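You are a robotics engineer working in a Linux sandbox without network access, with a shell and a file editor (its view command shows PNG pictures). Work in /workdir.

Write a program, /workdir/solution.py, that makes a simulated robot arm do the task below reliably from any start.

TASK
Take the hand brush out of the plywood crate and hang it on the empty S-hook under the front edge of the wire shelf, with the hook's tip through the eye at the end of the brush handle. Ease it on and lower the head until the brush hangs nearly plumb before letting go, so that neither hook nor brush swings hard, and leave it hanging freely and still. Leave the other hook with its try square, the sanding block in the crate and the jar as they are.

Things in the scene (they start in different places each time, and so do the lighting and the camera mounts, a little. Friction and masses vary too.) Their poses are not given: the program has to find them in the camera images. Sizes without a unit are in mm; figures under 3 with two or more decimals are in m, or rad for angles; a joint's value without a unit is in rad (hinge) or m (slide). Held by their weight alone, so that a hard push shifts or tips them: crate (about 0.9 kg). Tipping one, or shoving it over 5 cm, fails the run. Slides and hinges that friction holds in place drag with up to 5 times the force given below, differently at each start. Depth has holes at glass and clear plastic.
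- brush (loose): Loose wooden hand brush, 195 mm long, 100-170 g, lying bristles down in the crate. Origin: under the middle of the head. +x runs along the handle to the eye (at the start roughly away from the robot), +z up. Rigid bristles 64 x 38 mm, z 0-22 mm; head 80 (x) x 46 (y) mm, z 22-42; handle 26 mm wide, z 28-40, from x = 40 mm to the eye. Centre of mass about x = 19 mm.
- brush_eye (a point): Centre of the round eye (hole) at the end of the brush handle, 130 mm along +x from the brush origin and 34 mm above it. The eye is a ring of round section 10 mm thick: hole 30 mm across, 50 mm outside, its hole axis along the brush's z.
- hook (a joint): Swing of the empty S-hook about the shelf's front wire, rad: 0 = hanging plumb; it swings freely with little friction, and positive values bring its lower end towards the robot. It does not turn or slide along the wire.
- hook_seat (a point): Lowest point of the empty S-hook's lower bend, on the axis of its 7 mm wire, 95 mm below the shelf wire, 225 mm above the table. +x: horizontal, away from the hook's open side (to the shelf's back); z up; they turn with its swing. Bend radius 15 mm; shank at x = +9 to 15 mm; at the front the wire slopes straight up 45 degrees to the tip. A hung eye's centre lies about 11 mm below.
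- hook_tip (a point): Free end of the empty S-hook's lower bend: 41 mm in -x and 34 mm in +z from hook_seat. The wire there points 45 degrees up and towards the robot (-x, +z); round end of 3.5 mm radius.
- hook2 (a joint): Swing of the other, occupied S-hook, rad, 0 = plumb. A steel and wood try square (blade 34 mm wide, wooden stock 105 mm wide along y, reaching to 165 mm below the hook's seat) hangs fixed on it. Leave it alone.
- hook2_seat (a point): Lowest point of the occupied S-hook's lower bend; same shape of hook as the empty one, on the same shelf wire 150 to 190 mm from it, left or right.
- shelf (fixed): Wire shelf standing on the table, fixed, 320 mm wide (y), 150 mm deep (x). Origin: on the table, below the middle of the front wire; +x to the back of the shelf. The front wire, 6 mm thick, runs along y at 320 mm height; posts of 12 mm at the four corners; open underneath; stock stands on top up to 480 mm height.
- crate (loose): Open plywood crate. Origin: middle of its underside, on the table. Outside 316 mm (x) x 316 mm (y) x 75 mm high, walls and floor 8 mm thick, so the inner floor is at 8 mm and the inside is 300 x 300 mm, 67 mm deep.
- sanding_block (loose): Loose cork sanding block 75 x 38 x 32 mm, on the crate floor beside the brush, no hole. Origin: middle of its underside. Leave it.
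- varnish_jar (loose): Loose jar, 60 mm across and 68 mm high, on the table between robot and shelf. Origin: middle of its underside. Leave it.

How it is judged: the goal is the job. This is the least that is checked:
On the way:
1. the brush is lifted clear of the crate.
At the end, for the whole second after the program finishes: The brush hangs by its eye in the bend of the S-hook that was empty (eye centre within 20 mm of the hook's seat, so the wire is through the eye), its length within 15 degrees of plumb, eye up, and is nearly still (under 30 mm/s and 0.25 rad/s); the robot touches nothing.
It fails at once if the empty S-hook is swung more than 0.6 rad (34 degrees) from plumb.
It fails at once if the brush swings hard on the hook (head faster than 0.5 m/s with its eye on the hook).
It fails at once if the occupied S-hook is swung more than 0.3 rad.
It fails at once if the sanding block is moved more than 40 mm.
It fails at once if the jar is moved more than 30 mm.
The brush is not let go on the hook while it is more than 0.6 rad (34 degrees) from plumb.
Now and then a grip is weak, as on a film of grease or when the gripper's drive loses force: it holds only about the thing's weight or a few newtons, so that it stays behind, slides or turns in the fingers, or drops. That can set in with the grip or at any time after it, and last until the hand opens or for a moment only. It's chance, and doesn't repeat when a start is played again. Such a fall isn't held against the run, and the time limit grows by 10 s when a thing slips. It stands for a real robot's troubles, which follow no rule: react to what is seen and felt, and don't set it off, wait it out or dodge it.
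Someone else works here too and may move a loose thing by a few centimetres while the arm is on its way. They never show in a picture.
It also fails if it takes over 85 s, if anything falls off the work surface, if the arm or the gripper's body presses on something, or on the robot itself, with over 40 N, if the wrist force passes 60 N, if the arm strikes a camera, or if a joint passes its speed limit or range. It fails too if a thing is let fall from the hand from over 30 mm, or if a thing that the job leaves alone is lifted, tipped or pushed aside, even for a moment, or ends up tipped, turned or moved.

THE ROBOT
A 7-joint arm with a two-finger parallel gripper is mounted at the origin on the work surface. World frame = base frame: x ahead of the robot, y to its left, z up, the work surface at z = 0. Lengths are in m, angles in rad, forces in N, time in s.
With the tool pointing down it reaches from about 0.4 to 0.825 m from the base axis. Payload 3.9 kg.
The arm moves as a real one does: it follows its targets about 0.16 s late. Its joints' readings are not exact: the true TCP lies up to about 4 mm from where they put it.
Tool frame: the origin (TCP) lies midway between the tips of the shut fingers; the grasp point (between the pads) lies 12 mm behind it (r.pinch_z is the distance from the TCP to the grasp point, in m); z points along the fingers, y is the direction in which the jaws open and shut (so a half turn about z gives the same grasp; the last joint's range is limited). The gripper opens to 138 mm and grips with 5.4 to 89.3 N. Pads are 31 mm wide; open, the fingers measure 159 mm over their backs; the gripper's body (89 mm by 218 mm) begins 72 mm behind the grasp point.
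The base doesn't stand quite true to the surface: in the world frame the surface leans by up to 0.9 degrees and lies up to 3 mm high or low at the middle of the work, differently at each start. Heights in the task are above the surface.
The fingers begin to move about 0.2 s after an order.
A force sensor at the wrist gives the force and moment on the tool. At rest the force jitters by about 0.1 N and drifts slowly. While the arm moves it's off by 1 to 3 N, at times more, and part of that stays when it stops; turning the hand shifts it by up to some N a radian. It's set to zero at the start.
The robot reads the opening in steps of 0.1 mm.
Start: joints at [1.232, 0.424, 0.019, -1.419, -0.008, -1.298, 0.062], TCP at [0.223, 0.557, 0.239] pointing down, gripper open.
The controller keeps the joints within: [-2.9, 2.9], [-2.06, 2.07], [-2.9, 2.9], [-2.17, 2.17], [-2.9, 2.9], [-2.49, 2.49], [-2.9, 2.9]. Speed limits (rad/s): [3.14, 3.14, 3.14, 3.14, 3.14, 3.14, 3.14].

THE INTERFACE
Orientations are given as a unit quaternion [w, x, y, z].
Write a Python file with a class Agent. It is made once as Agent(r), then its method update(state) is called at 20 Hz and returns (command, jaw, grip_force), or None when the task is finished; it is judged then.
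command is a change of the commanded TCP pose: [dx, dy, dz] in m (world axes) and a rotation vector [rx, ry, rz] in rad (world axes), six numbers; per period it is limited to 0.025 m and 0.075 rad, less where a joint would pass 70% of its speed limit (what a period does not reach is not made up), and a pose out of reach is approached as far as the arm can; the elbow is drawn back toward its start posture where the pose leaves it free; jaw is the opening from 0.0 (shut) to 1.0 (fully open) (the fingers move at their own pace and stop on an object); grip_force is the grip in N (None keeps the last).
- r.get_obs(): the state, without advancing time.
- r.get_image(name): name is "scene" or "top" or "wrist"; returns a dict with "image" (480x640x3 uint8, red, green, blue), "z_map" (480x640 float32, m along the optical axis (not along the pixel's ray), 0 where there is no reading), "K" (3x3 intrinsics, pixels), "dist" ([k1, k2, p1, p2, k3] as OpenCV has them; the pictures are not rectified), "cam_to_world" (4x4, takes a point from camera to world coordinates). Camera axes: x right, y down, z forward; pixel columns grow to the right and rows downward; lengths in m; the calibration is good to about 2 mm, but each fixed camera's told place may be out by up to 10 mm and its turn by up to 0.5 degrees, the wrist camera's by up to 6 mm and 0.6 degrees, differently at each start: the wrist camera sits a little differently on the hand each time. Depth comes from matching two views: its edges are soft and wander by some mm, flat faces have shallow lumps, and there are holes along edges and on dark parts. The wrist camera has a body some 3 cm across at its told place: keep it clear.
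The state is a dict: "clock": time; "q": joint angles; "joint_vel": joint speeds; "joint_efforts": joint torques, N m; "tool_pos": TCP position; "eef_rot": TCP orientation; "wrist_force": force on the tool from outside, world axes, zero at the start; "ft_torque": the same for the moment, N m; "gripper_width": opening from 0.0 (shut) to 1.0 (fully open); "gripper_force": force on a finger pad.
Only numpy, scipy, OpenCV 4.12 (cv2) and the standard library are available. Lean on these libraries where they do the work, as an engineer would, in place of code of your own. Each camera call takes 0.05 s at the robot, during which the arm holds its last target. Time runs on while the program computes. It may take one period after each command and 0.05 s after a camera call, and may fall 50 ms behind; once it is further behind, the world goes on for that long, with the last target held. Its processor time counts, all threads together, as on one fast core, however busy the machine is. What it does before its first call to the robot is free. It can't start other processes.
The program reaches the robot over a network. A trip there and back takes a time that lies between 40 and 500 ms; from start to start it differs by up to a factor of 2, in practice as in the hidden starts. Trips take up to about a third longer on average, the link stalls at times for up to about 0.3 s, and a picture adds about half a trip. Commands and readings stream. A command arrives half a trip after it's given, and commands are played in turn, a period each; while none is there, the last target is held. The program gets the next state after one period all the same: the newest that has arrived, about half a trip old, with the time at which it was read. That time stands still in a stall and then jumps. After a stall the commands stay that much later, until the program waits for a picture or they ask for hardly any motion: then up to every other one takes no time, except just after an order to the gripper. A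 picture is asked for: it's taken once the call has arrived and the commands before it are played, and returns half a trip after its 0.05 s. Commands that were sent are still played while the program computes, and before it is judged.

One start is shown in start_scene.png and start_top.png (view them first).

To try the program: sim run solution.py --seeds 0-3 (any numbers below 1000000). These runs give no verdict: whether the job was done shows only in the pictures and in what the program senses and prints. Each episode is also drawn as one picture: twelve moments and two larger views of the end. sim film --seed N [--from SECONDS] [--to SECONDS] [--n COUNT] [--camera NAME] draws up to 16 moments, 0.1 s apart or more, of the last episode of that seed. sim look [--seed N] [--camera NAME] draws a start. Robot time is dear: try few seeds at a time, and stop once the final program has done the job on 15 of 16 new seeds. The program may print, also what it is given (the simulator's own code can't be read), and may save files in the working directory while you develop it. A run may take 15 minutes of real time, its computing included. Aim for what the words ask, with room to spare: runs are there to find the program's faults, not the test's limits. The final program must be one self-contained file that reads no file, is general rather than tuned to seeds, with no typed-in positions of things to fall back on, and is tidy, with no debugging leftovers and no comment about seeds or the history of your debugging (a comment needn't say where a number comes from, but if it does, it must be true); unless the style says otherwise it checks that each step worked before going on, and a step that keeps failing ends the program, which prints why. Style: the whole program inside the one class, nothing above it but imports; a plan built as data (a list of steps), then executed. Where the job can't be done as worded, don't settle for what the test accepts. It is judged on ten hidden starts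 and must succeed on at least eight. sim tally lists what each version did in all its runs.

View /workdir/start_scene.png

View /workdir/start_top.png

```bash
cd /workdir; ls -la; sim --help; sim run --help; sim film --help; sim look --help; nproc; python3 -c "import numpy,scipy,cv2;print(numpy.__version__,scipy.__version__,cv2.__version__)"; python3 -c "import matplotlib"
```

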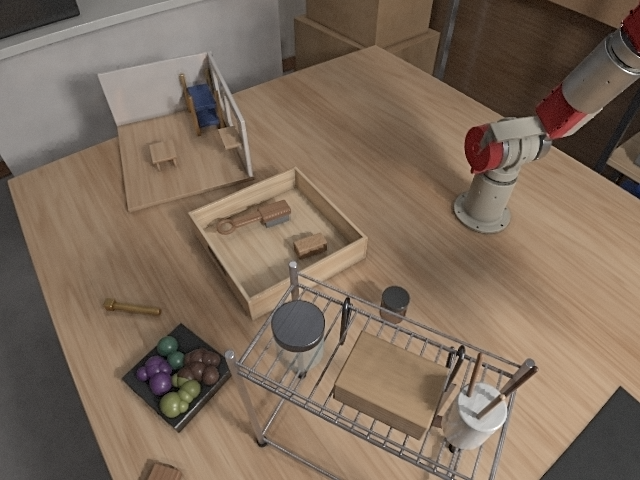

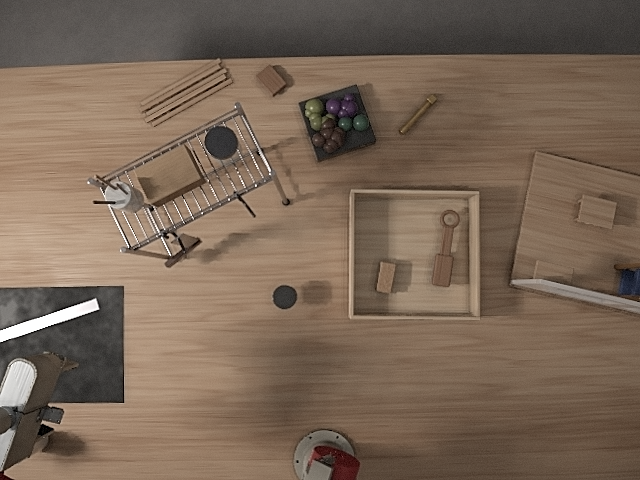

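```text
total 884
drwxr-xr-x  3 agent agent   4096 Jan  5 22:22 .
drwxr-xr-x 23 root  root    4096 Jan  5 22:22 ..
drwxr-xr-x  2 agent agent   4096 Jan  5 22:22 pics
-rw-r--r--  1 agent agent 455396 Jan  1  1970 start_scene.png
-rw-r--r--  1 agent agent 431651 Jan  1  1970 start_top.png
usage: sim [-h] {run,look,film,tally} ...

positional arguments:
  {run,look,film,tally}

options:
  -h, --help            show this help message and exit
usage: sim run [-h] [--seeds SEEDS] [--film] program

positional arguments:
  program

options:
  -h, --help     show this help message and exit
  --seeds SEEDS
  --film
usage: sim film [-h] [--seed SEED] [--from START] [--to STOP] [--n N]
                [--camera CAMERA]

options:
  -h, --help       show this help message and exit
  --seed SEED
  --from START
  --to STOP
  --n N
  --camera CAMERA
usage: sim look [-h] [--seed SEED] [--camera CAMERA]

options:
  -h, --help       show this help message and exit
  --seed SEED
  --camera CAMERA
4
2.3.5 1.16.1 4.12.0
Traceback (most recent call last):
  File "<string>", line 1, in <module>
    import matplotlib
ModuleNotFoundError: No module named 'matplotlib'
```

```bash
cd /workdir; for s in 1 2 3 4 5 6; do sim look --seed $s --camera top; done; sim look --seed 1 --camera wrist; sim look --seed 1; ls pics; sim tally
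```

```text
picture: /workdir/pics/look_1.png
picture: /workdir/pics/look_2.png
picture: /workdir/pics/look_3.png
picture: /workdir/pics/look_4.png
picture: /workdir/pics/look_5.png
picture: /workdir/pics/look_6.png
picture: /workdir/pics/look_7.png
picture: /workdir/pics/look_8.png
look_1.png
look_2.png
look_3.png
look_4.png
look_5.png
look_6.png
look_7.png
look_8.png
no runs yet
```

```bash
cd /workdir; python3 -c "
import cv2,numpy as np
I=[cv2.imread(f'pics/look_{i}.png') for i in range(1,9)]
print([i.shape for i in I])
I=[cv2.resize(i,(640,480)) for i in I]
cv2.imwrite('m.png',np.vstack([np.hstack(I[0:3]),np.hstack(I[3:6])]))
"
```

View /workdir/m.png

View /workdir/pics/look_7.png

```text
[(480, 640, 3), (480, 640, 3), (480, 640, 3), (480, 640, 3), (480, 640, 3), (480, 640, 3), (480, 640, 3), (480, 640, 3)]
```

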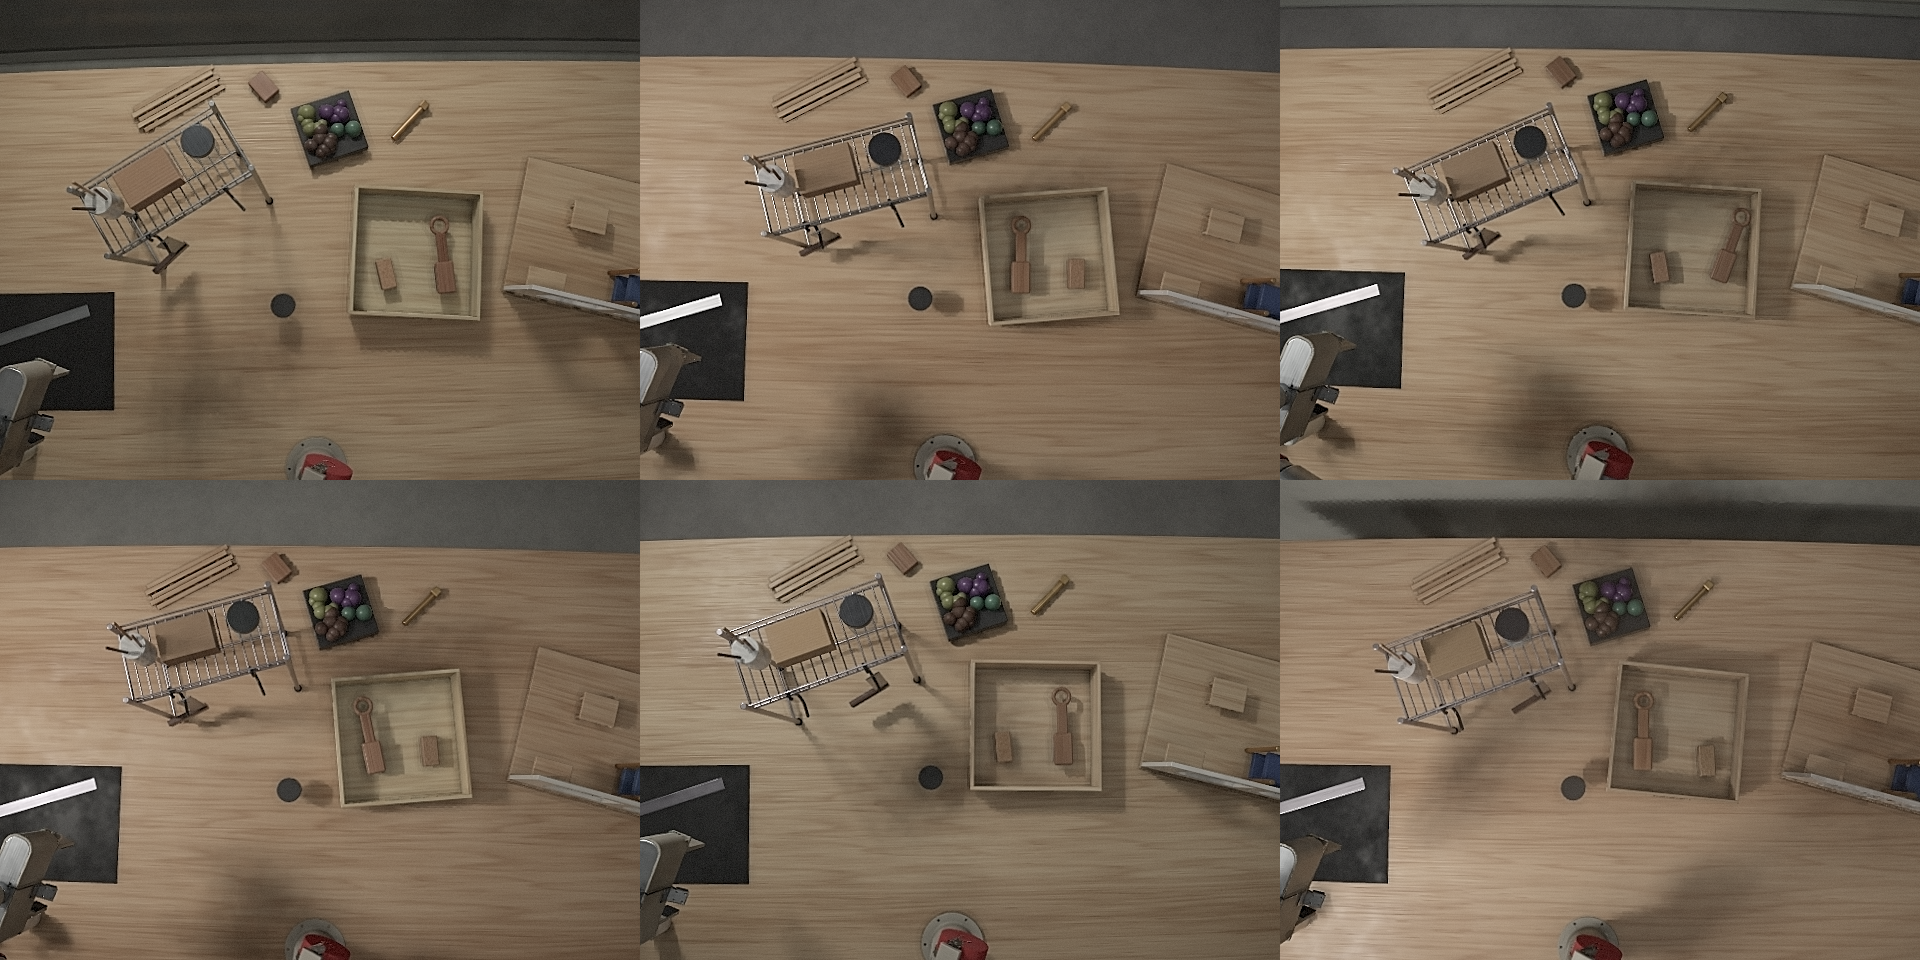

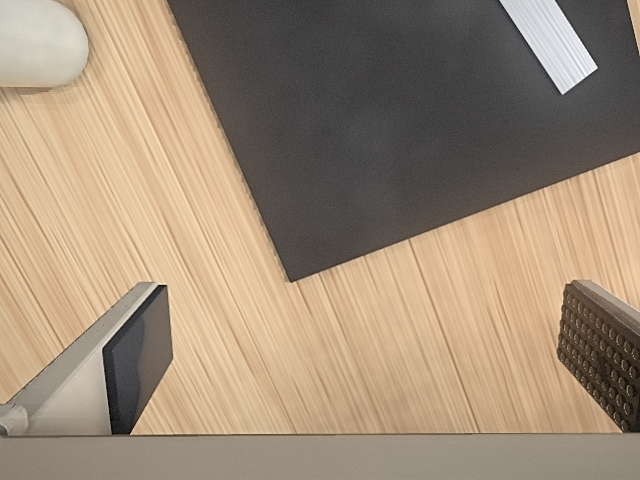

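```bash
mkdir -p /workdir/dev && cd /workdir; cat > probe.py <<'E'
import numpy as np, pickle
from scipy.spatial.transform import Rotation as R
class Agent:
    def __init__(s,r):
        s.r=r; s.g=s.run(); s.log=[]; s.im={}
    def update(s,st):
        s.st=st; s.log.append(st)
        try: return next(s.g)
        except StopIteration:
            pickle.dump((s.log,s.im),open('dev/probe0.pkl','wb')); return None
    def run(s):
        np.set_printoptions(precision=4,suppress=True)
        print(s.st, s.r.pinch_z, [a for a in dir(s.r) if not a.startswith('_')])
        T=np.eye(4);T[:3,:3]=R.from_quat(s.st['eef_rot'],scalar_first=True).as_matrix();T[:3,3]=s.st['tool_pos']
        print(T)
        for n in ('top','scene','wrist'):
            s.im[n]=i=s.r.get_image(n); print(n,i['K'],i['dist'],i['cam_to_world'],s.r.get_obs()['clock'])
        print(np.linalg.inv(T)@i['cam_to_world'])
        for c in ([0,0,.008,0,0,0],[.008,0,0,0,0,.04],[0,0,0,.03,0,0],[0,0,0,0,.03,0],[0,-.008,0,-.03,-.03,-.06]):
            for k in range(20): yield (c,1.0,None)
            for k in range(12): yield ([0]*6,1.0,None)
        for k in range(50): yield ([0]*6,0.0,30)
E
sim run probe.py --seeds 0
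```

```text
seed 0: ran (13.25 s)
  peaks (forces smoothed over 0.04 s; joint_speed as a share of its limit): {'wrist_N': 4.08, 'joint_speed': 0.72}
  printed:
    {'clock': 0.0, 'q': array([ 1.2361,  0.4243,  0.0262, -1.4198, -0.0032, -1.2942,  0.0606]), 'joint_vel': array([-0.0013, -0.0011, -0.0007,  0.0014,  0.0005,  0.001 ,  0.0004]), 'joint_efforts': array([ -0.8201, -42.4102,  -1.0325,  19.4097,  -0.9614,  -0.0699,
             0.0461]), 'tool_pos': array([0.216 , 0.5613, 0.238 ]), 'eef_rot': array([-0.0041,  0.8253,  0.5647, -0.001 ]), 'wrist_force': array([0., 0., 0.]), 'ft_torque': array([-0.0026, -0.0017, -0.0039]), 'gripper_force': 0.0, 'gripper_width': 0.9999781945050152} 0.0115 ['MotionError', 'get_image', 'get_obs', 'pinch_z']
    [[ 0.3622  0.9321 -0.0063  0.216 ]
     [ 0.9321 -0.3621  0.0056  0.5613]
     [ 0.003  -0.0079 -1.      0.238 ]
     [ 0.      0.      0.      1.    ]]
    top [[531.182    0.     321.7661]
     [  0.     531.182  246.025 ]
     [  0.       0.       1.    ]] [-0.067  0.     0.     0.     0.   ] [[-0.0102 -0.997   0.0764  0.4539]
     [-0.9999  0.0107  0.0057 -0.0379]
     [-0.0065 -0.0764 -0.9971  1.337 ]
     [ 0.      0.      0.      1.    ]] 0.2917
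    scene [[428.2295   0.     322.544 ]
     [  0.     428.2295 242.2374]
     [  0.       0.       1.    ]] [-0.089  0.     0.     0.     0.   ] [[-0.8095  0.461  -0.3636  0.8196]
     [ 0.587   0.6521 -0.4799  0.3749]
     [ 0.0159 -0.6019 -0.7984  0.8438]
     [ 0.      0.      0.      1.    ]] 0.7167
    wrist [[537.8539   0.     327.1513]
     [  0.     537.8539 234.0282]
     [  0.       0.       1.    ]] [0.0102 0.     0.     0.     0.    ] [[ 0.9325 -0.3473 -0.0995  0.229 ]
     [-0.3612 -0.903  -0.2326  0.6375]
     [-0.0091  0.2529 -0.9675  0.4172]
     [ 0.      0.      0.      1.    ]] 1.15
    [[ 0.001  -0.9667 -0.2558  0.0763]
     [ 1.      0.0013 -0.0009 -0.0169]
     [ 0.0012 -0.2558  0.9667 -0.1789]
     [ 0.      0.      0.      1.    ]]
seed 0 drawn, picture: /workdir/pics/film_1_0.png
1 run
```

View /workdir/pics/film_1_0.png

```bash
cd /workdir; cat > dev/fk.py <<'E'
import numpy as np,pickle,cv2
from scipy.spatial.transform import Rotation as R
from scipy.optimize import least_squares
np.set_printoptions(precision=4,suppress=True,linewidth=160)
log,im=pickle.load(open('dev/probe0.pkl','rb'))
for s in log[::4]: print(round(s['clock'],2),s['q'],s['tool_pos'],s['wrist_force'].round(2),round(s['gripper_width'],3),round(s['gripper_force'],1))
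o=[]
for n in im:
    z=im[n]['z_map'];lo,hi=np.percentile(z[z>0],[1,90]);c=cv2.applyColorMap(np.clip((z-lo)/(hi-lo)*255,0,255).astype('u1'),cv2.COLORMAP_TURBO);c[z==0]=0;o.append(c);print(n,z[z>0].min())
cv2.imwrite('m.png',np.hstack(o))
E
python3 dev/fk.py
```

View /workdir/m.png

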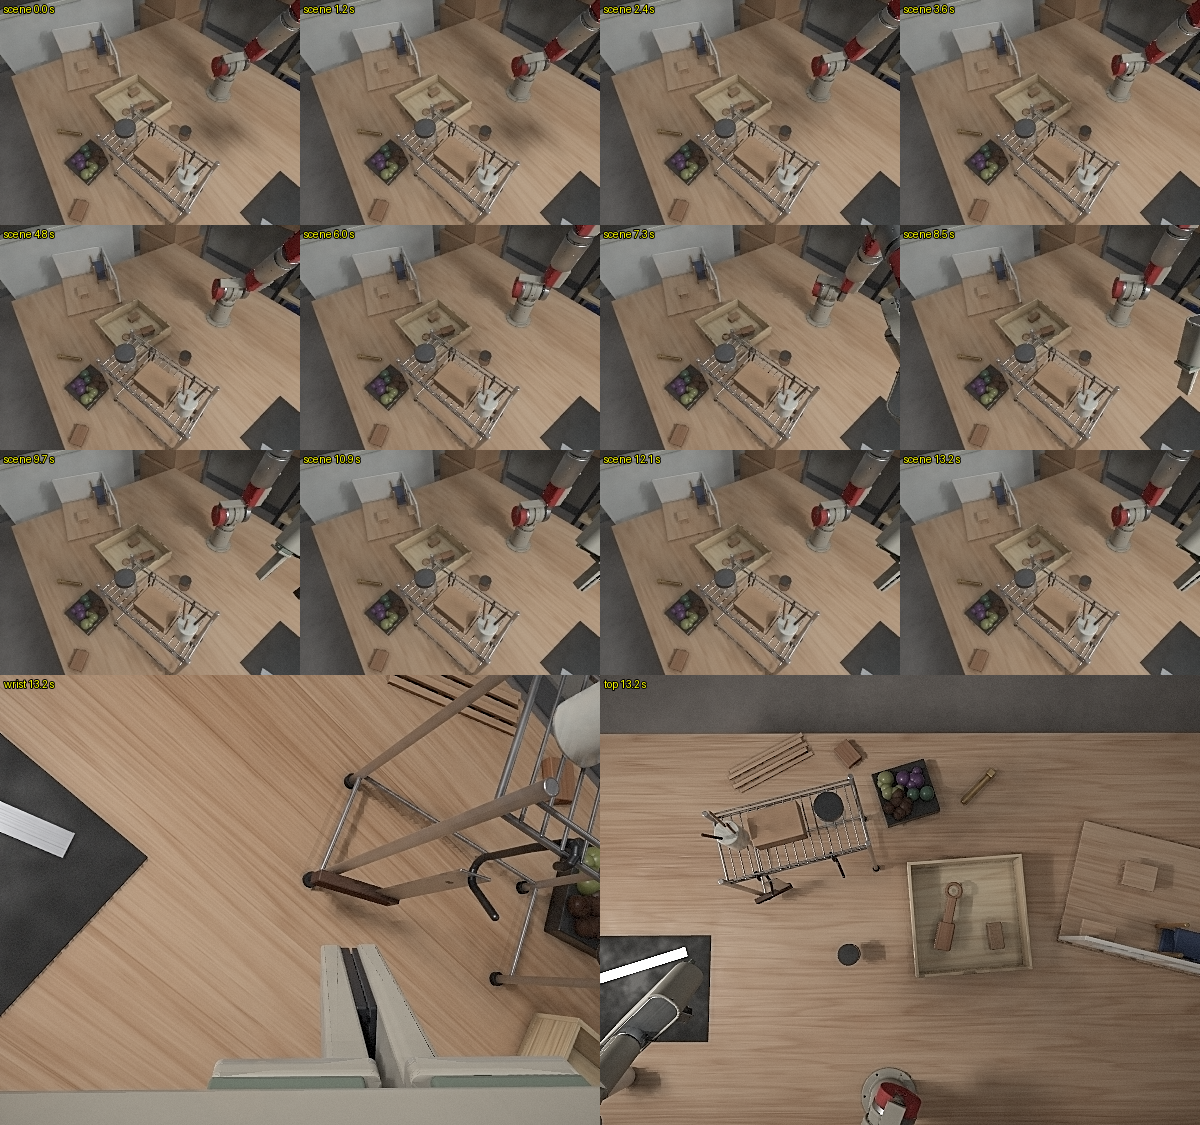

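```text
0.0 [ 1.2361  0.4243  0.0262 -1.4198 -0.0032 -1.2942  0.0606] [0.216  0.5613 0.238 ] [0. 0. 0.] 1.0 0.0
1.35 [ 1.2361  0.4243  0.0262 -1.4195 -0.0032 -1.2941  0.0606] [0.216  0.5614 0.2381] [ 0.24 -0.5   0.16] 1.0 0.0
1.55 [ 1.2359  0.4229  0.0263 -1.4122 -0.003  -1.3057  0.0605] [0.2159 0.5607 0.2418] [-0.41  0.24 -1.86] 1.0 0.0
1.75 [ 1.2308  0.4089  0.0261 -1.364  -0.0074 -1.3659  0.062 ] [0.2204 0.5592 0.2694] [ 0.22  0.74 -1.02] 1.0 0.0
1.95 [ 1.2255  0.397   0.03   -1.3028 -0.0096 -1.4384  0.0636] [0.2223 0.5583 0.301 ] [ 1.06  0.3  -0.58] 1.0 0.0
2.15 [ 1.221   0.3897  0.0379 -1.2342 -0.0121 -1.5143  0.0656] [0.2222 0.5583 0.333 ] [-0.55  0.72 -0.66] 1.0 0.0
2.35 [ 1.2158  0.3874  0.0473 -1.1584 -0.0156 -1.5926  0.0679] [0.2222 0.5583 0.365 ] [ 0.07 -0.15 -0.59] 1.0 0.0
2.55 [ 1.211   0.3869  0.0568 -1.085  -0.0201 -1.6625  0.0705] [0.2224 0.5581 0.3949] [-0.07 -0.04  1.66] 1.0 0.0
2.75 [ 1.2089  0.3874  0.0604 -1.0713 -0.0222 -1.679   0.0716] [0.2223 0.5569 0.4002] [-0.34  0.18 -0.39] 1.0 0.0
2.94 [ 1.2079  0.3874  0.0617 -1.0701 -0.0232 -1.6809  0.0721] [0.2226 0.5565 0.4006] [ 0.25  0.14 -0.33] 1.0 0.0
3.15 [ 1.2012  0.3912  0.0671 -1.0649 -0.0235 -1.6867  0.0503] [0.2242 0.5565 0.4003] [-1.96  0.37 -0.69] 1.0 0.0
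3.35 [ 1.1492  0.4133  0.0873 -1.0328 -0.0351 -1.7008 -0.1113] [0.2514 0.5554 0.3998] [-0.76 -1.04  0.2 ] 1.0 0.0
3.55 [ 1.0893  0.4424  0.114  -0.9881 -0.0493 -1.717  -0.3072] [0.2833 0.5556 0.3996] [-0.05 -0.65 -0.91] 1.0 0.0
3.75 [ 1.0321  0.4759  0.1429 -0.9353 -0.0663 -1.7362 -0.5047] [0.3155 0.5562 0.3996] [-0.43  0.14 -0.69] 1.0 0.0
3.95 [ 0.9789  0.5141  0.1735 -0.8734 -0.0867 -1.7615 -0.7003] [0.3475 0.5564 0.3996] [-0.54  0.42 -0.53] 1.0 0.0
4.15 [ 0.9317  0.5526  0.2003 -0.8114 -0.1069 -1.7831 -0.8732] [0.379  0.5562 0.3988] [ 0.23  1.27 -0.32] 1.0 0.0
4.34 [ 0.9207  0.5607  0.1927 -0.7963 -0.1113 -1.7982 -0.9093] [0.3897 0.5484 0.3996] [-1.29 -0.92 -0.73] 1.0 0.0
4.55 [ 0.9373  0.5625  0.2055 -0.7944 -0.1085 -1.7928 -0.9164] [0.3763 0.5615 0.3987] [-1.36  1.13 -0.3 ] 1.0 0.0
4.75 [ 0.9323  0.5586  0.1949 -0.805  -0.0948 -1.7748 -0.9208] [0.38   0.5613 0.3969] [-0.48 -0.67 -0.25] 1.0 0.0
4.95 [ 0.8993  0.4922  0.1809 -0.9168 -0.026  -1.6489 -0.9478] [0.3804 0.5614 0.396 ] [-1.59 -1.95 -0.04] 1.0 0.0
5.15 [ 0.8573  0.4155  0.1677 -1.0447  0.0599 -1.4988 -0.9946] [0.3805 0.5615 0.3968] [-1.66 -0.32 -0.48] 1.0 0.0
5.34 [ 0.8148  0.3499  0.157  -1.1599  0.1518 -1.362  -1.0574] [0.3802 0.5614 0.3972] [-0.68  0.12  0.23] 1.0 0.0
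5.55 [ 0.7664  0.2887  0.1483 -1.2761  0.2612 -1.224  -1.148 ] [0.3808 0.5606 0.3973] [-0.99  0.71  1.13] 1.0 0.0
5.74 [ 0.7229  0.2462  0.1393 -1.365   0.3662 -1.1233 -1.2391] [0.3834 0.5576 0.3971] [-0.62 -0.47  0.5 ] 1.0 0.0
5.95 [ 0.7045  0.2342  0.1291 -1.3906  0.3984 -1.0926 -1.2634] [0.3917 0.5517 0.3973] [ 2.07 -2.06  0.09] 1.0 0.0
6.14 [ 0.7142  0.2307  0.1301 -1.3955  0.4059 -1.0884 -1.2661] [0.3838 0.5565 0.3982] [-0.69 -0.01  0.37] 1.0 0.0
6.35 [ 0.7119  0.2307  0.142  -1.3946  0.4199 -1.0994 -1.2689] [0.3738 0.5612 0.3989] [-3.38  0.75  0.68] 1.0 0.0
6.55 [ 0.67    0.2684  0.1424 -1.3432  0.476  -1.1869 -1.2634] [0.3787 0.5559 0.3983] [-1.09 -0.6   0.17] 1.0 0.0
6.75 [ 0.6219  0.3189  0.1566 -1.2814  0.5394 -1.2871 -1.243 ] [0.3801 0.5551 0.3981] [-0.55 -0.01  0.56] 1.0 0.0
6.95 [ 0.5753  0.3713  0.1751 -1.2241  0.5977 -1.3805 -1.2116] [0.3817 0.5542 0.3978] [-1.08  0.06  0.82] 1.0 0.0
7.15 [ 0.5297  0.4242  0.2015 -1.1729  0.651  -1.4646 -1.1714] [0.3828 0.5538 0.3974] [-0.39  0.16  0.94] 1.0 0.0
7.35 [ 0.4914  0.4716  0.2304 -1.134   0.6943 -1.5292 -1.1302] [0.3837 0.5541 0.3964] [ 0.12  0.26 -0.07] 1.0 0.0
7.54 [ 0.4705  0.4831  0.248  -1.1215  0.7013 -1.5399 -1.1175] [0.3889 0.5534 0.3981] [0.69 0.01 0.14] 1.0 0.0
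7.75 [ 0.4741  0.4852  0.2636 -1.1204  0.7016 -1.5417 -1.1132] [0.3807 0.5594 0.3993] [-0.57  0.03  0.18] 1.0 0.0
7.95 [ 0.4729  0.4726  0.2634 -1.1389  0.6857 -1.5148 -1.0931] [0.3846 0.5576 0.3957] [ 3.29  3.86 -2.32] 1.0 0.0
8.15 [ 0.5319  0.3374  0.1887 -1.269   0.5865 -1.3801 -0.9465] [0.3855 0.5286 0.3967] [-2.62 -1.91  0.97] 1.0 0.0
8.35 [ 0.6638  0.2042  0.1207 -1.3971  0.3878 -1.2264 -0.6778] [0.3789 0.5002 0.3967] [-1.69 -1.13  1.02] 1.0 0.0
8.55 [ 0.8107  0.1148  0.0918 -1.4979  0.102  -1.1343 -0.2982] [0.3749 0.4696 0.396 ] [-0.02 -1.17 -0.01] 1.0 0.0
8.75 [ 0.9436  0.0791  0.0988 -1.5694 -0.2182 -1.1489  0.1302] [0.3738 0.4393 0.3952] [0.65 0.2  0.4 ] 1.0 0.0
8.95 [ 1.0414  0.087   0.1088 -1.6041 -0.453  -1.2496  0.464 ] [0.3738 0.4115 0.3978] [-2.42  0.18 -0.74] 1.0 0.0
9.15 [ 1.0709  0.0931  0.1025 -1.61   -0.5046 -1.2744  0.5312] [0.3749 0.4064 0.4   ] [-0.23  0.82  0.24] 1.0 0.0
9.35 [ 1.0811  0.0961  0.08   -1.6138 -0.5157 -1.2754  0.5342] [0.3812 0.3987 0.3992] [ 0.82 -0.08 -0.25] 1.0 0.0
9.55 [ 1.0924  0.0982  0.0646 -1.6141 -0.5175 -1.2754  0.5329] [0.3827 0.3965 0.3985] [ 0.19 -0.08 -0.13] 1.0 0.0
9.73 [ 1.1027  0.0997  0.0539 -1.6142 -0.5175 -1.2738  0.5309] [0.3826 0.3965 0.3981] [-0.03 -0.27 -0.17] 0.848 0.0
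9.95 [ 1.1129  0.1012  0.0428 -1.6141 -0.5175 -1.2724  0.5292] [0.3827 0.3963 0.3976] [ 0.1  -0.3   0.43] 0.427 0.0
10.15 [ 1.122   0.1025  0.0327 -1.6141 -0.5175 -1.2715  0.5279] [0.3828 0.3959 0.3972] [0.2  0.05 0.16] 0.048 0.0
10.34 [ 1.1301  0.1037  0.0235 -1.6141 -0.5174 -1.271   0.5269] [0.383  0.3954 0.3968] [ 0.17 -0.25  0.12] 0.004 0.0
10.54 [ 1.1381  0.1049  0.0145 -1.6101 -0.5156 -1.2704  0.5259] [0.3832 0.3963 0.398 ] [0.34 0.15 0.08] 0.004 0.0
10.75 [ 1.1459  0.1061  0.0058 -1.6075 -0.5134 -1.2699  0.5249] [0.3831 0.3968 0.3984] [-0.17  0.11  0.21] 0.004 0.0
10.95 [ 1.153   0.1072 -0.0021 -1.606  -0.5121 -1.2695  0.5241] [0.383  0.397  0.3985] [0.11 0.09 0.23] 0.004 0.0
11.14 [ 1.1593  0.1082 -0.0092 -1.6048 -0.511  -1.2692  0.5233] [0.383  0.397  0.3985] [-0.21 -0.15  0.27] 0.004 0.0
11.34 [ 1.1655  0.1092 -0.0163 -1.6038 -0.51   -1.2688  0.5225] [0.383  0.397  0.3985] [ 0.08  0.23 -0.07] 0.004 0.0
11.55 [ 1.1716  0.1101 -0.0231 -1.6028 -0.5091 -1.2685  0.5218] [0.383  0.397  0.3985] [0.28 0.28 0.19] 0.004 0.0
top 0.8749666
scene 0.36426923
wrist 0.07423767
```

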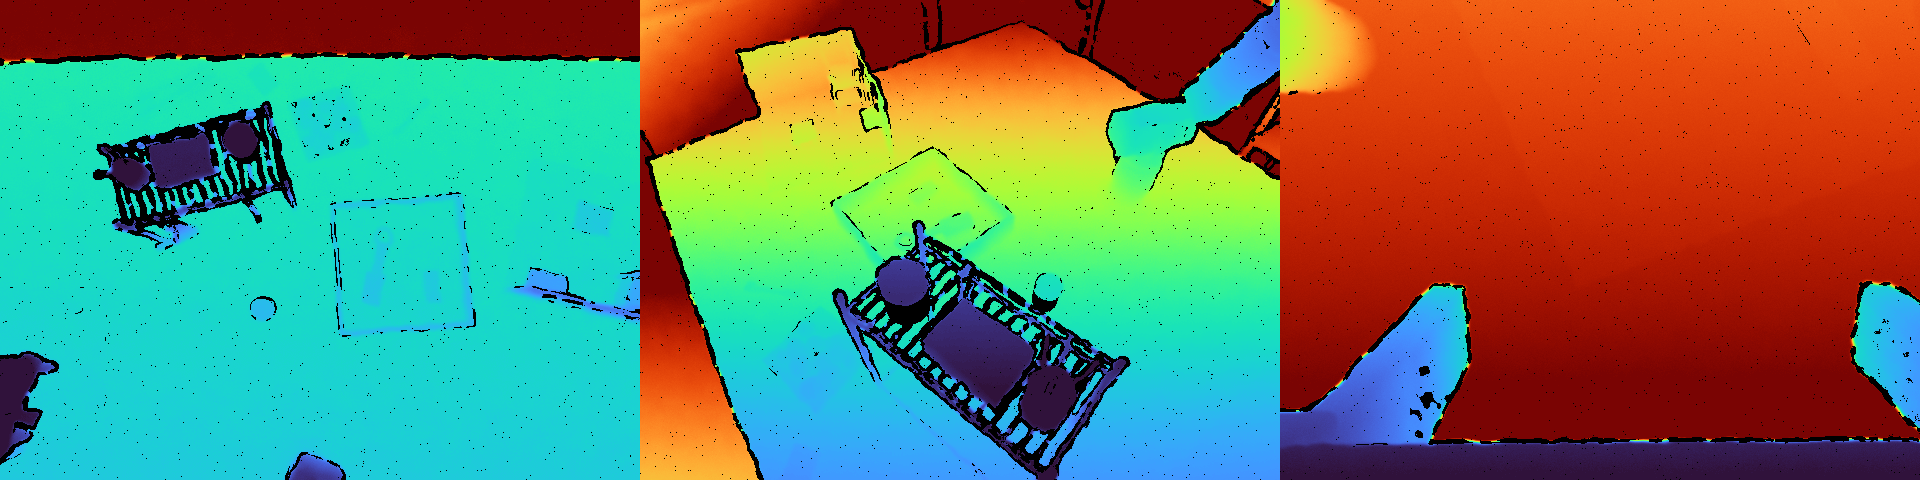

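```bash
cd /workdir; cat > dev/fk.py <<'E'
import numpy as np,pickle,cv2,itertools
from scipy.spatial.transform import Rotation as R
from scipy.optimize import least_squares
np.set_printoptions(precision=4,suppress=True,linewidth=160)
def Rz(a): c,s=np.cos(a),np.sin(a);return np.array([[c,-s,0],[s,c,0],[0,0,1]])
def Ry(a): c,s=np.cos(a),np.sin(a);return np.array([[c,0,s],[0,1,0],[-s,0,c]])
def fk(q,d):
    M=Rz(q[0])@Ry(q[1]);p=np.array([0,0,d[0]])+M[:,2]*d[1]
    M=M@Rz(q[2])@Ry(-q[3]);p=p+M[:,2]*d[2]
    M=M@Rz(q[4])@Ry(-q[5]);p=p+M[:,2]*d[3]
    return p,M@Rz(q[6]+np.pi+d[4])
if __name__=='__main__':
    log,im=pickle.load(open('dev/probe0.pkl','rb'))
    def res(d):
        o=[]
        for s in log[::3]:
            p,M=fk(s['q'],d);o+=[p-s['tool_pos'],(R.from_matrix(M)*R.from_quat(s['eef_rot'],scalar_first=True).inv()).as_rotvec()]
        return np.concatenate(o)
    r=least_squares(res,[.3,.4,.4,.3,0]);print(r.x,abs(r.fun).max())
E
python3 dev/fk.py
cat > dev/u.py <<'E'
import numpy as np,cv2,pickle
np.set_printoptions(precision=4,suppress=True,linewidth=160)
def cloud(i):
    v,u=np.mgrid[:480,:640];n=cv2.undistortPoints(np.stack([u,v],-1).reshape(-1,1,2).astype('f4'),i['K'],np.array(i['dist'])).reshape(480,640,2)
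    z=i['z_map'];P=np.dstack([n*z[...,None],z]);T=i['cam_to_world'];W=P@T[:3,:3].T+T[:3,3];W[z==0]=np.nan;return W
def col(z,lo,hi):
    c=cv2.applyColorMap(np.clip(np.nan_to_num((z-lo)/(hi-lo))*255,0,255).astype('u1'),cv2.COLORMAP_TURBO);c[~np.isfinite(z)]=0;return c
E
python3 -c "
import sys;sys.path.insert(0,'dev')
from u import *
log,im=pickle.load(open('dev/probe0.pkl','rb'))
o=[]
for n in ('top','scene'):
  W=cloud(im[n]).reshape(-1,3);W=W[np.isfinite(W[:,0])];W=W[np.argsort(W[:,2])]
  H=np.full((400,500),np.nan);r=((1.0-W[:,0])/.002).astype(int);c=((.5-W[:,1])/.002).astype(int);k=(r>=0)&(r<400)&(c>=0)&(c<500);H[r[k],c[k]]=W[k,2]
  o.append(cv2.resize(col(H,-.02,.4),None,fx=2,fy=2,interpolation=0))
cv2.imwrite('m.png',np.hstack(o))
W=cloud(im['top'])
cv2.imwrite('m2.png',np.vstack([cv2.resize(a[80:350,80:500],None,fx=3,fy=3,interpolation=0) for a in (col(W[...,2],-.02,.1),im['top']['image'][...,::-1])]))
"
```

View /workdir/m.png

View /workdir/m2.png

```text
[0.1722 0.5649 0.3937 0.3443 0.    ] 0.033922224267710854
```

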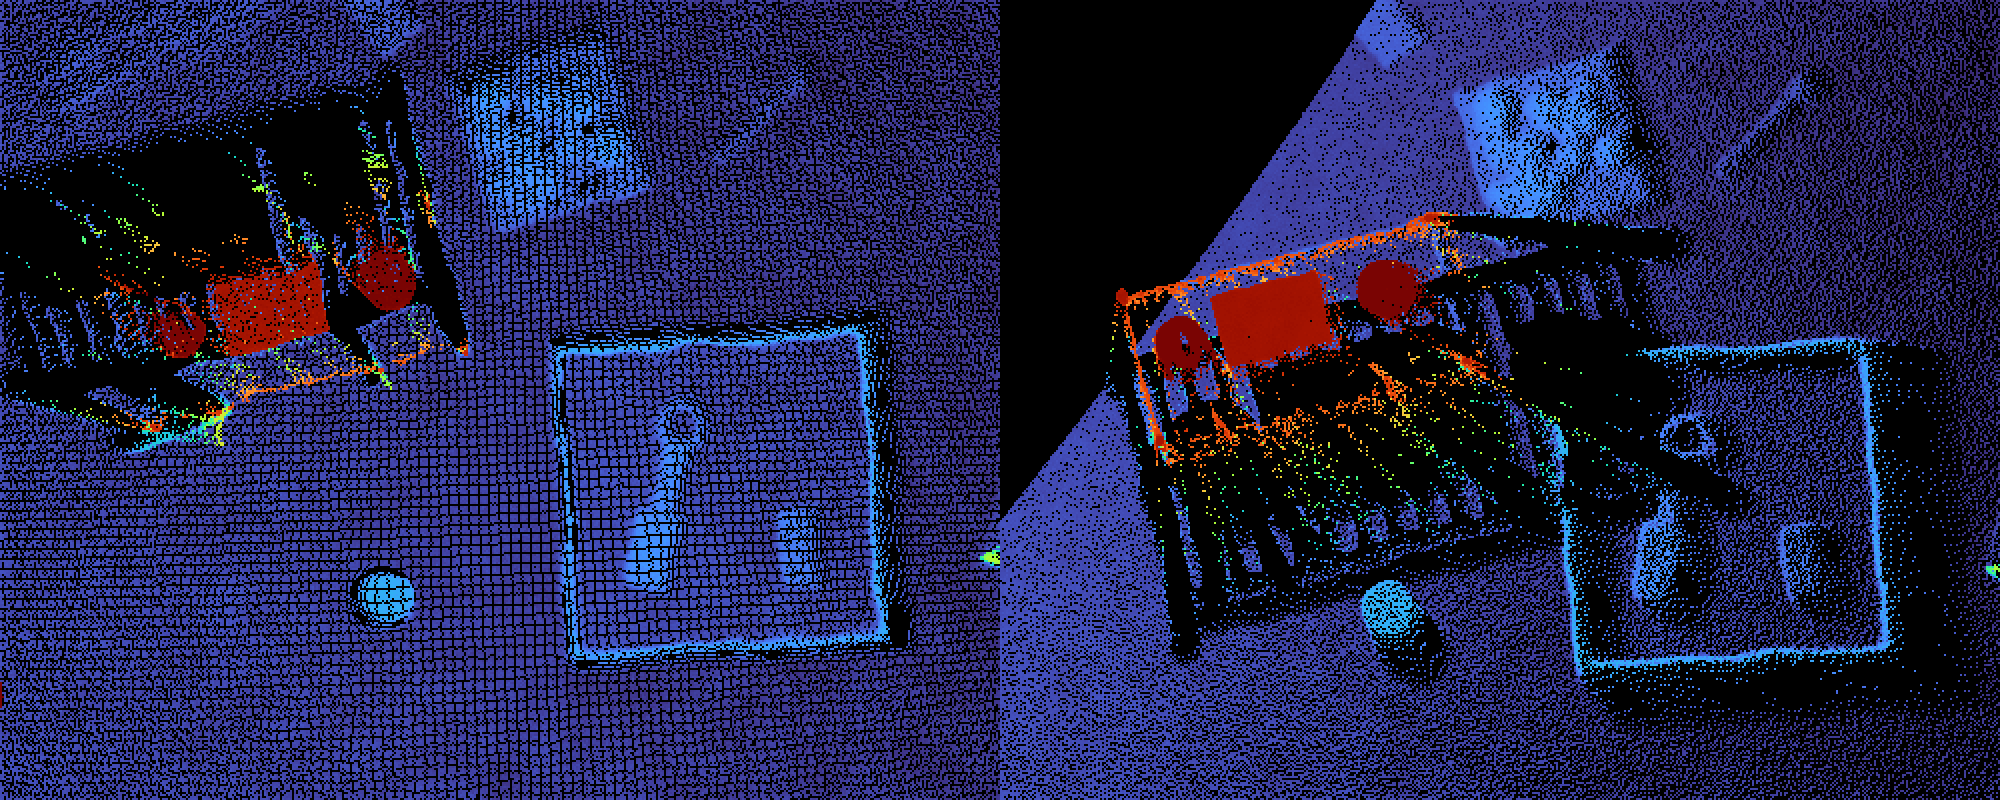

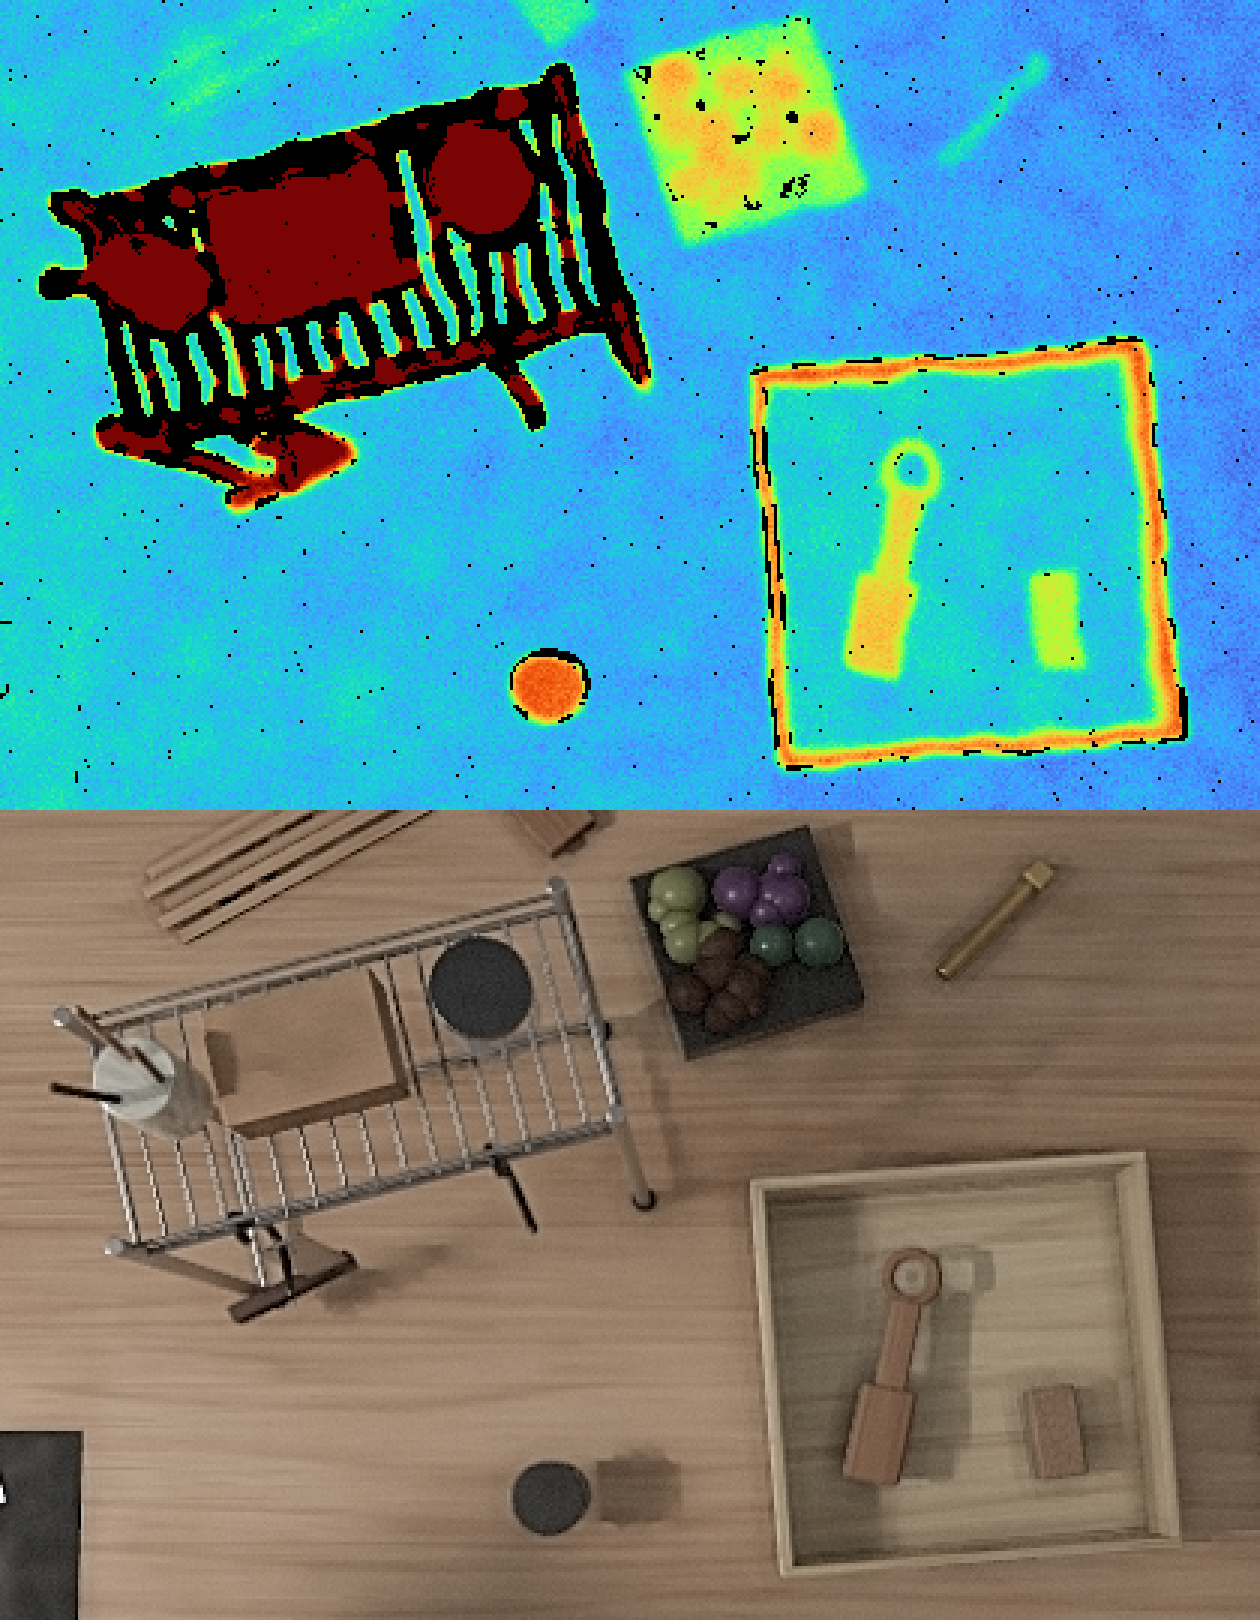

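```bash
cd /workdir; cat > dev/fk.py <<'E'
import numpy as np,pickle,cv2,itertools
from scipy.spatial.transform import Rotation as R
np.set_printoptions(precision=4,suppress=True,linewidth=160)
def Rz(a): c,s=np.cos(a),np.sin(a);return np.array([[c,-s,0],[s,c,0],[0,0,1]])
def Ry(a): c,s=np.cos(a),np.sin(a);return np.array([[c,0,s],[0,1,0],[-s,0,c]])
def frames(q):
    o=[np.eye(3)]
    for M in (Rz(q[0]),Ry(q[1]),Rz(q[2]),Ry(-q[3]),Rz(q[4]),Ry(-q[5]),Rz(q[6]+np.pi)): o.append(o[-1]@M)
    return o
log,im=pickle.load(open('/workdir/dev/probe0.pkl','rb'))
A=np.vstack([np.hstack(frames(s['q'])) for s in log]);b=np.concatenate([s['tool_pos'] for s in log])
D=np.linalg.lstsq(A,b,rcond=1e-8)[0]
if __name__=='__main__':
    print(D.reshape(-1,3),abs(A@D-b).max(),max((R.from_matrix(frames(s['q'])[-1])*R.from_quat(s['eef_rot'],scalar_first=True).inv()).magnitude() for s in log))
E
python3 dev/fk.py
```

```text
[[ 0.      0.      0.1169]
 [ 0.      0.0328  0.117 ]
 [-0.      0.0328  0.2509]
 [ 0.     -0.0285  0.2509]
 [-0.     -0.0285  0.2031]
 [ 0.     -0.0207  0.2031]
 [-0.     -0.0207  0.1714]
 [ 0.     -0.      0.1714]] 3.552713678800501e-15 5.558147527268162e-16
```

```bash
cd /workdir; cat > dev/ik.py <<'E'
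import sys;sys.path.insert(0,'/workdir/dev')
from fk import *
from scipy.optimize import minimize
Dv=D.reshape(-1,3)
AX=np.array([[0,0,1],[0,1,0],[0,0,1],[0,-1,0],[0,0,1],[0,-1,0],[0,0,1.]])
LIM=np.array([2.9,2.06,2.9,2.17,2.9,2.49,2.9]);Q0=np.array([1.232,0.424,0.019,-1.419,-0.008,-1.298,0.062])
def fkj(q):
    F=frames(q);P=np.cumsum([f@d for f,d in zip(F,Dv)],0)
    a=np.array([F[i]@AX[i] for i in range(7)])
    return P[-1],F[-1],np.vstack([np.cross(a,P[-1]-P[:7]).T,a.T])
def err(q,p,M):
    a,b,J=fkj(q);return np.r_[p-a,R.from_matrix(M@b.T).as_rotvec()],J
def tool(yaw,dep): return Rz(yaw)@Ry(dep-np.pi/2)@np.diag([1,-1,-1.])
if __name__=='__main__':
  for dep in (25,30,35,40,45):
    for psi in (-20,-10,0,10,20):
        M=tool(np.radians(psi),np.radians(dep));p=np.array([.65,0,.13])+M[:,2]*.0115
        o=[]
        for s in (-1,1):
            r=minimize(lambda q:-q[3],[0,.5,0,-2.1,s*1.2,.3,-s*1.2],constraints={'type':'eq','fun':lambda q:err(q,p,M)[0]},bounds=[(-2,2),(0,1.1),(-1.4,1.4),(-2.6,0),(-2.8,2.8),(-2.4,2.4),(-2.8,2.8)],method='SLSQP');o.append(r.x.round(2))
        print(dep,psi,*o)
E
python3 dev/ik.py
cat > probe.py <<'E'
import numpy as np, pickle, time
class Agent:
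    def __init__(s,r): s.r=r
    def update(s,st):
        im={n:s.r.get_image(n) for n in ('top','scene','wrist')}
        tag='%05d'%(abs(hash(tuple(st['q'])))%100000);print(tag,s.r.get_obs()['clock'])
        pickle.dump(([st],im),open(f'dev/start_{tag}.pkl','wb'))
E
sim run probe.py --seeds 1-10 | grep -v -e peaks -e printed -e drawn
```

```text
25 -20 [ 0.87  0.83 -0.71 -2.16  0.57  0.61  0.3 ] [ 0.87  0.83 -0.71 -2.16  0.57  0.61  0.3 ]
25 -10 [ 0.8   0.86 -0.75 -2.26  0.14  0.81  0.57] [ 0.8   0.86 -0.75 -2.26  0.14  0.81  0.57]
25 0 [ 0.78  1.1  -1.01 -2.31 -0.25  1.15  0.95] [ 0.78  1.1  -1.01 -2.31 -0.25  1.15  0.95]
25 10 [ 0.63  1.1  -1.02 -2.3  -0.45  1.38  0.88] [ 0.63  1.1  -1.02 -2.3  -0.45  1.38  0.88]
25 20 [ 0.49  1.1  -1.03 -2.26 -0.65  1.56  0.79] [ 0.49  1.1  -1.03 -2.26 -0.65  1.56  0.79]
30 -20 [ 0.81  0.72 -0.64 -2.13  0.63  0.49  0.12] [ 0.81  0.72 -0.64 -2.13  0.63  0.49  0.12]
30 -10 [ 0.71  0.7  -0.63 -2.23  0.17  0.64  0.39] [ 0.71  0.7  -0.63 -2.23  0.17  0.64  0.39]
30 0 [ 0.8   1.05 -1.06 -2.28 -0.4   1.04  1.01] [ 0.8   1.05 -1.06 -2.28 -0.4   1.04  1.01]
30 10 [ 0.67  1.1  -1.11 -2.27 -0.58  1.31  0.98] [ 0.67  1.1  -1.11 -2.27 -0.58  1.31  0.98]
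30 20 [ 0.53  1.1  -1.11 -2.23 -0.75  1.49  0.88] [-1.19  0.7   1.4  -2.37  0.45  0.46 -1.09]
35 -20 [ 0.74  0.64 -0.59 -2.08  0.76  0.35 -0.1 ] [ 0.74  0.64 -0.59 -2.08  0.76  0.35 -0.1 ]
35 -10 [ 0.58  0.57 -0.48 -2.18  0.28  0.47  0.16] [ 0.58  0.57 -0.48 -2.18  0.28  0.47  0.16]
35 0 [ 0.79  0.96 -1.06 -2.24 -0.55  0.9   1.06] [ 0.79  0.96 -1.06 -2.24 -0.55  0.9   1.06]
35 10 [ 0.69  1.1  -1.19 -2.23 -0.72  1.25  1.09] [ 0.69  1.1  -1.19 -2.23 -0.72  1.25  1.09]
35 20 [ 0.56  1.1  -1.19 -2.19 -0.85  1.43  0.97] [ 0.56  1.1  -1.19 -2.19 -0.85  1.43  0.97]
40 -20 [ 0.7   0.59 -0.59 -2.01  1.01  0.2  -0.41] [ 0.7   0.59 -0.59 -2.01  1.01  0.2  -0.41]
40 -10 [ 0.43  0.48 -0.32 -2.12  0.53  0.3  -0.19] [ 0.43  0.48 -0.32 -2.12  0.53  0.3  -0.19]
40 0 [ 0.83  1.1  -1.26 -2.19 -0.79  1.    1.35] [ 0.83  1.1  -1.26 -2.19 -0.79  1.    1.35]
40 10 [ 0.71  1.1  -1.26 -2.18 -0.86  1.21  1.2 ] [ 0.71  1.1  -1.26 -2.18 -0.86  1.21  1.2 ]
40 20 [ 0.59  1.1  -1.25 -2.14 -0.96  1.38  1.07] [-1.19  0.64  1.4  -2.22  1.23  0.29 -1.82]
45 -20 [ 0.97  1.1  -1.37 -1.89  1.75 -0.61 -0.84] [ 0.59  0.54 -0.59 -1.95  1.98  0.07 -1.49]
45 -10 [ 0.36  0.44 -0.29 -2.03  1.01  0.12 -0.72] [ 0.36  0.44 -0.29 -2.03  1.01  0.12 -0.72]
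45 0 [-0.11  0.35  0.2  -2.12  0.74  0.16 -0.73] [-0.11  0.35  0.2  -2.12  0.74  0.16 -0.73]
45 10 [ 0.72  1.1  -1.32 -2.13 -1.01  1.18  1.32] [-0.71  0.37  0.81 -2.16  1.04  0.13 -1.3 ]
45 20 [ 0.61  1.1  -1.31 -2.09 -1.08  1.35  1.17] [ 0.59  1.05 -1.34 -1.9   1.94 -1.28 -1.79]
seed 1: ran (2.63 s)
    90921 1.2
seed 2: ran (2.68 s)
    22912 1.2333
seed 3: ran (2.48 s)
    21879 1.0667
seed 4: ran (2.55 s)
    15019 1.1333
seed 5: ran (2.33 s)
    84208 0.9333
seed 6: ran (2.5 s)
    43307 1.0833
seed 7: ran (2.48 s)
    63751 1.0667
seed 8: ran (2.74 s)
    37124 1.3
seed 9: ran (3.03 s)
    69612 1.5583
seed 10: ran (2.38 s)
    50564 0.9083
10 run
```

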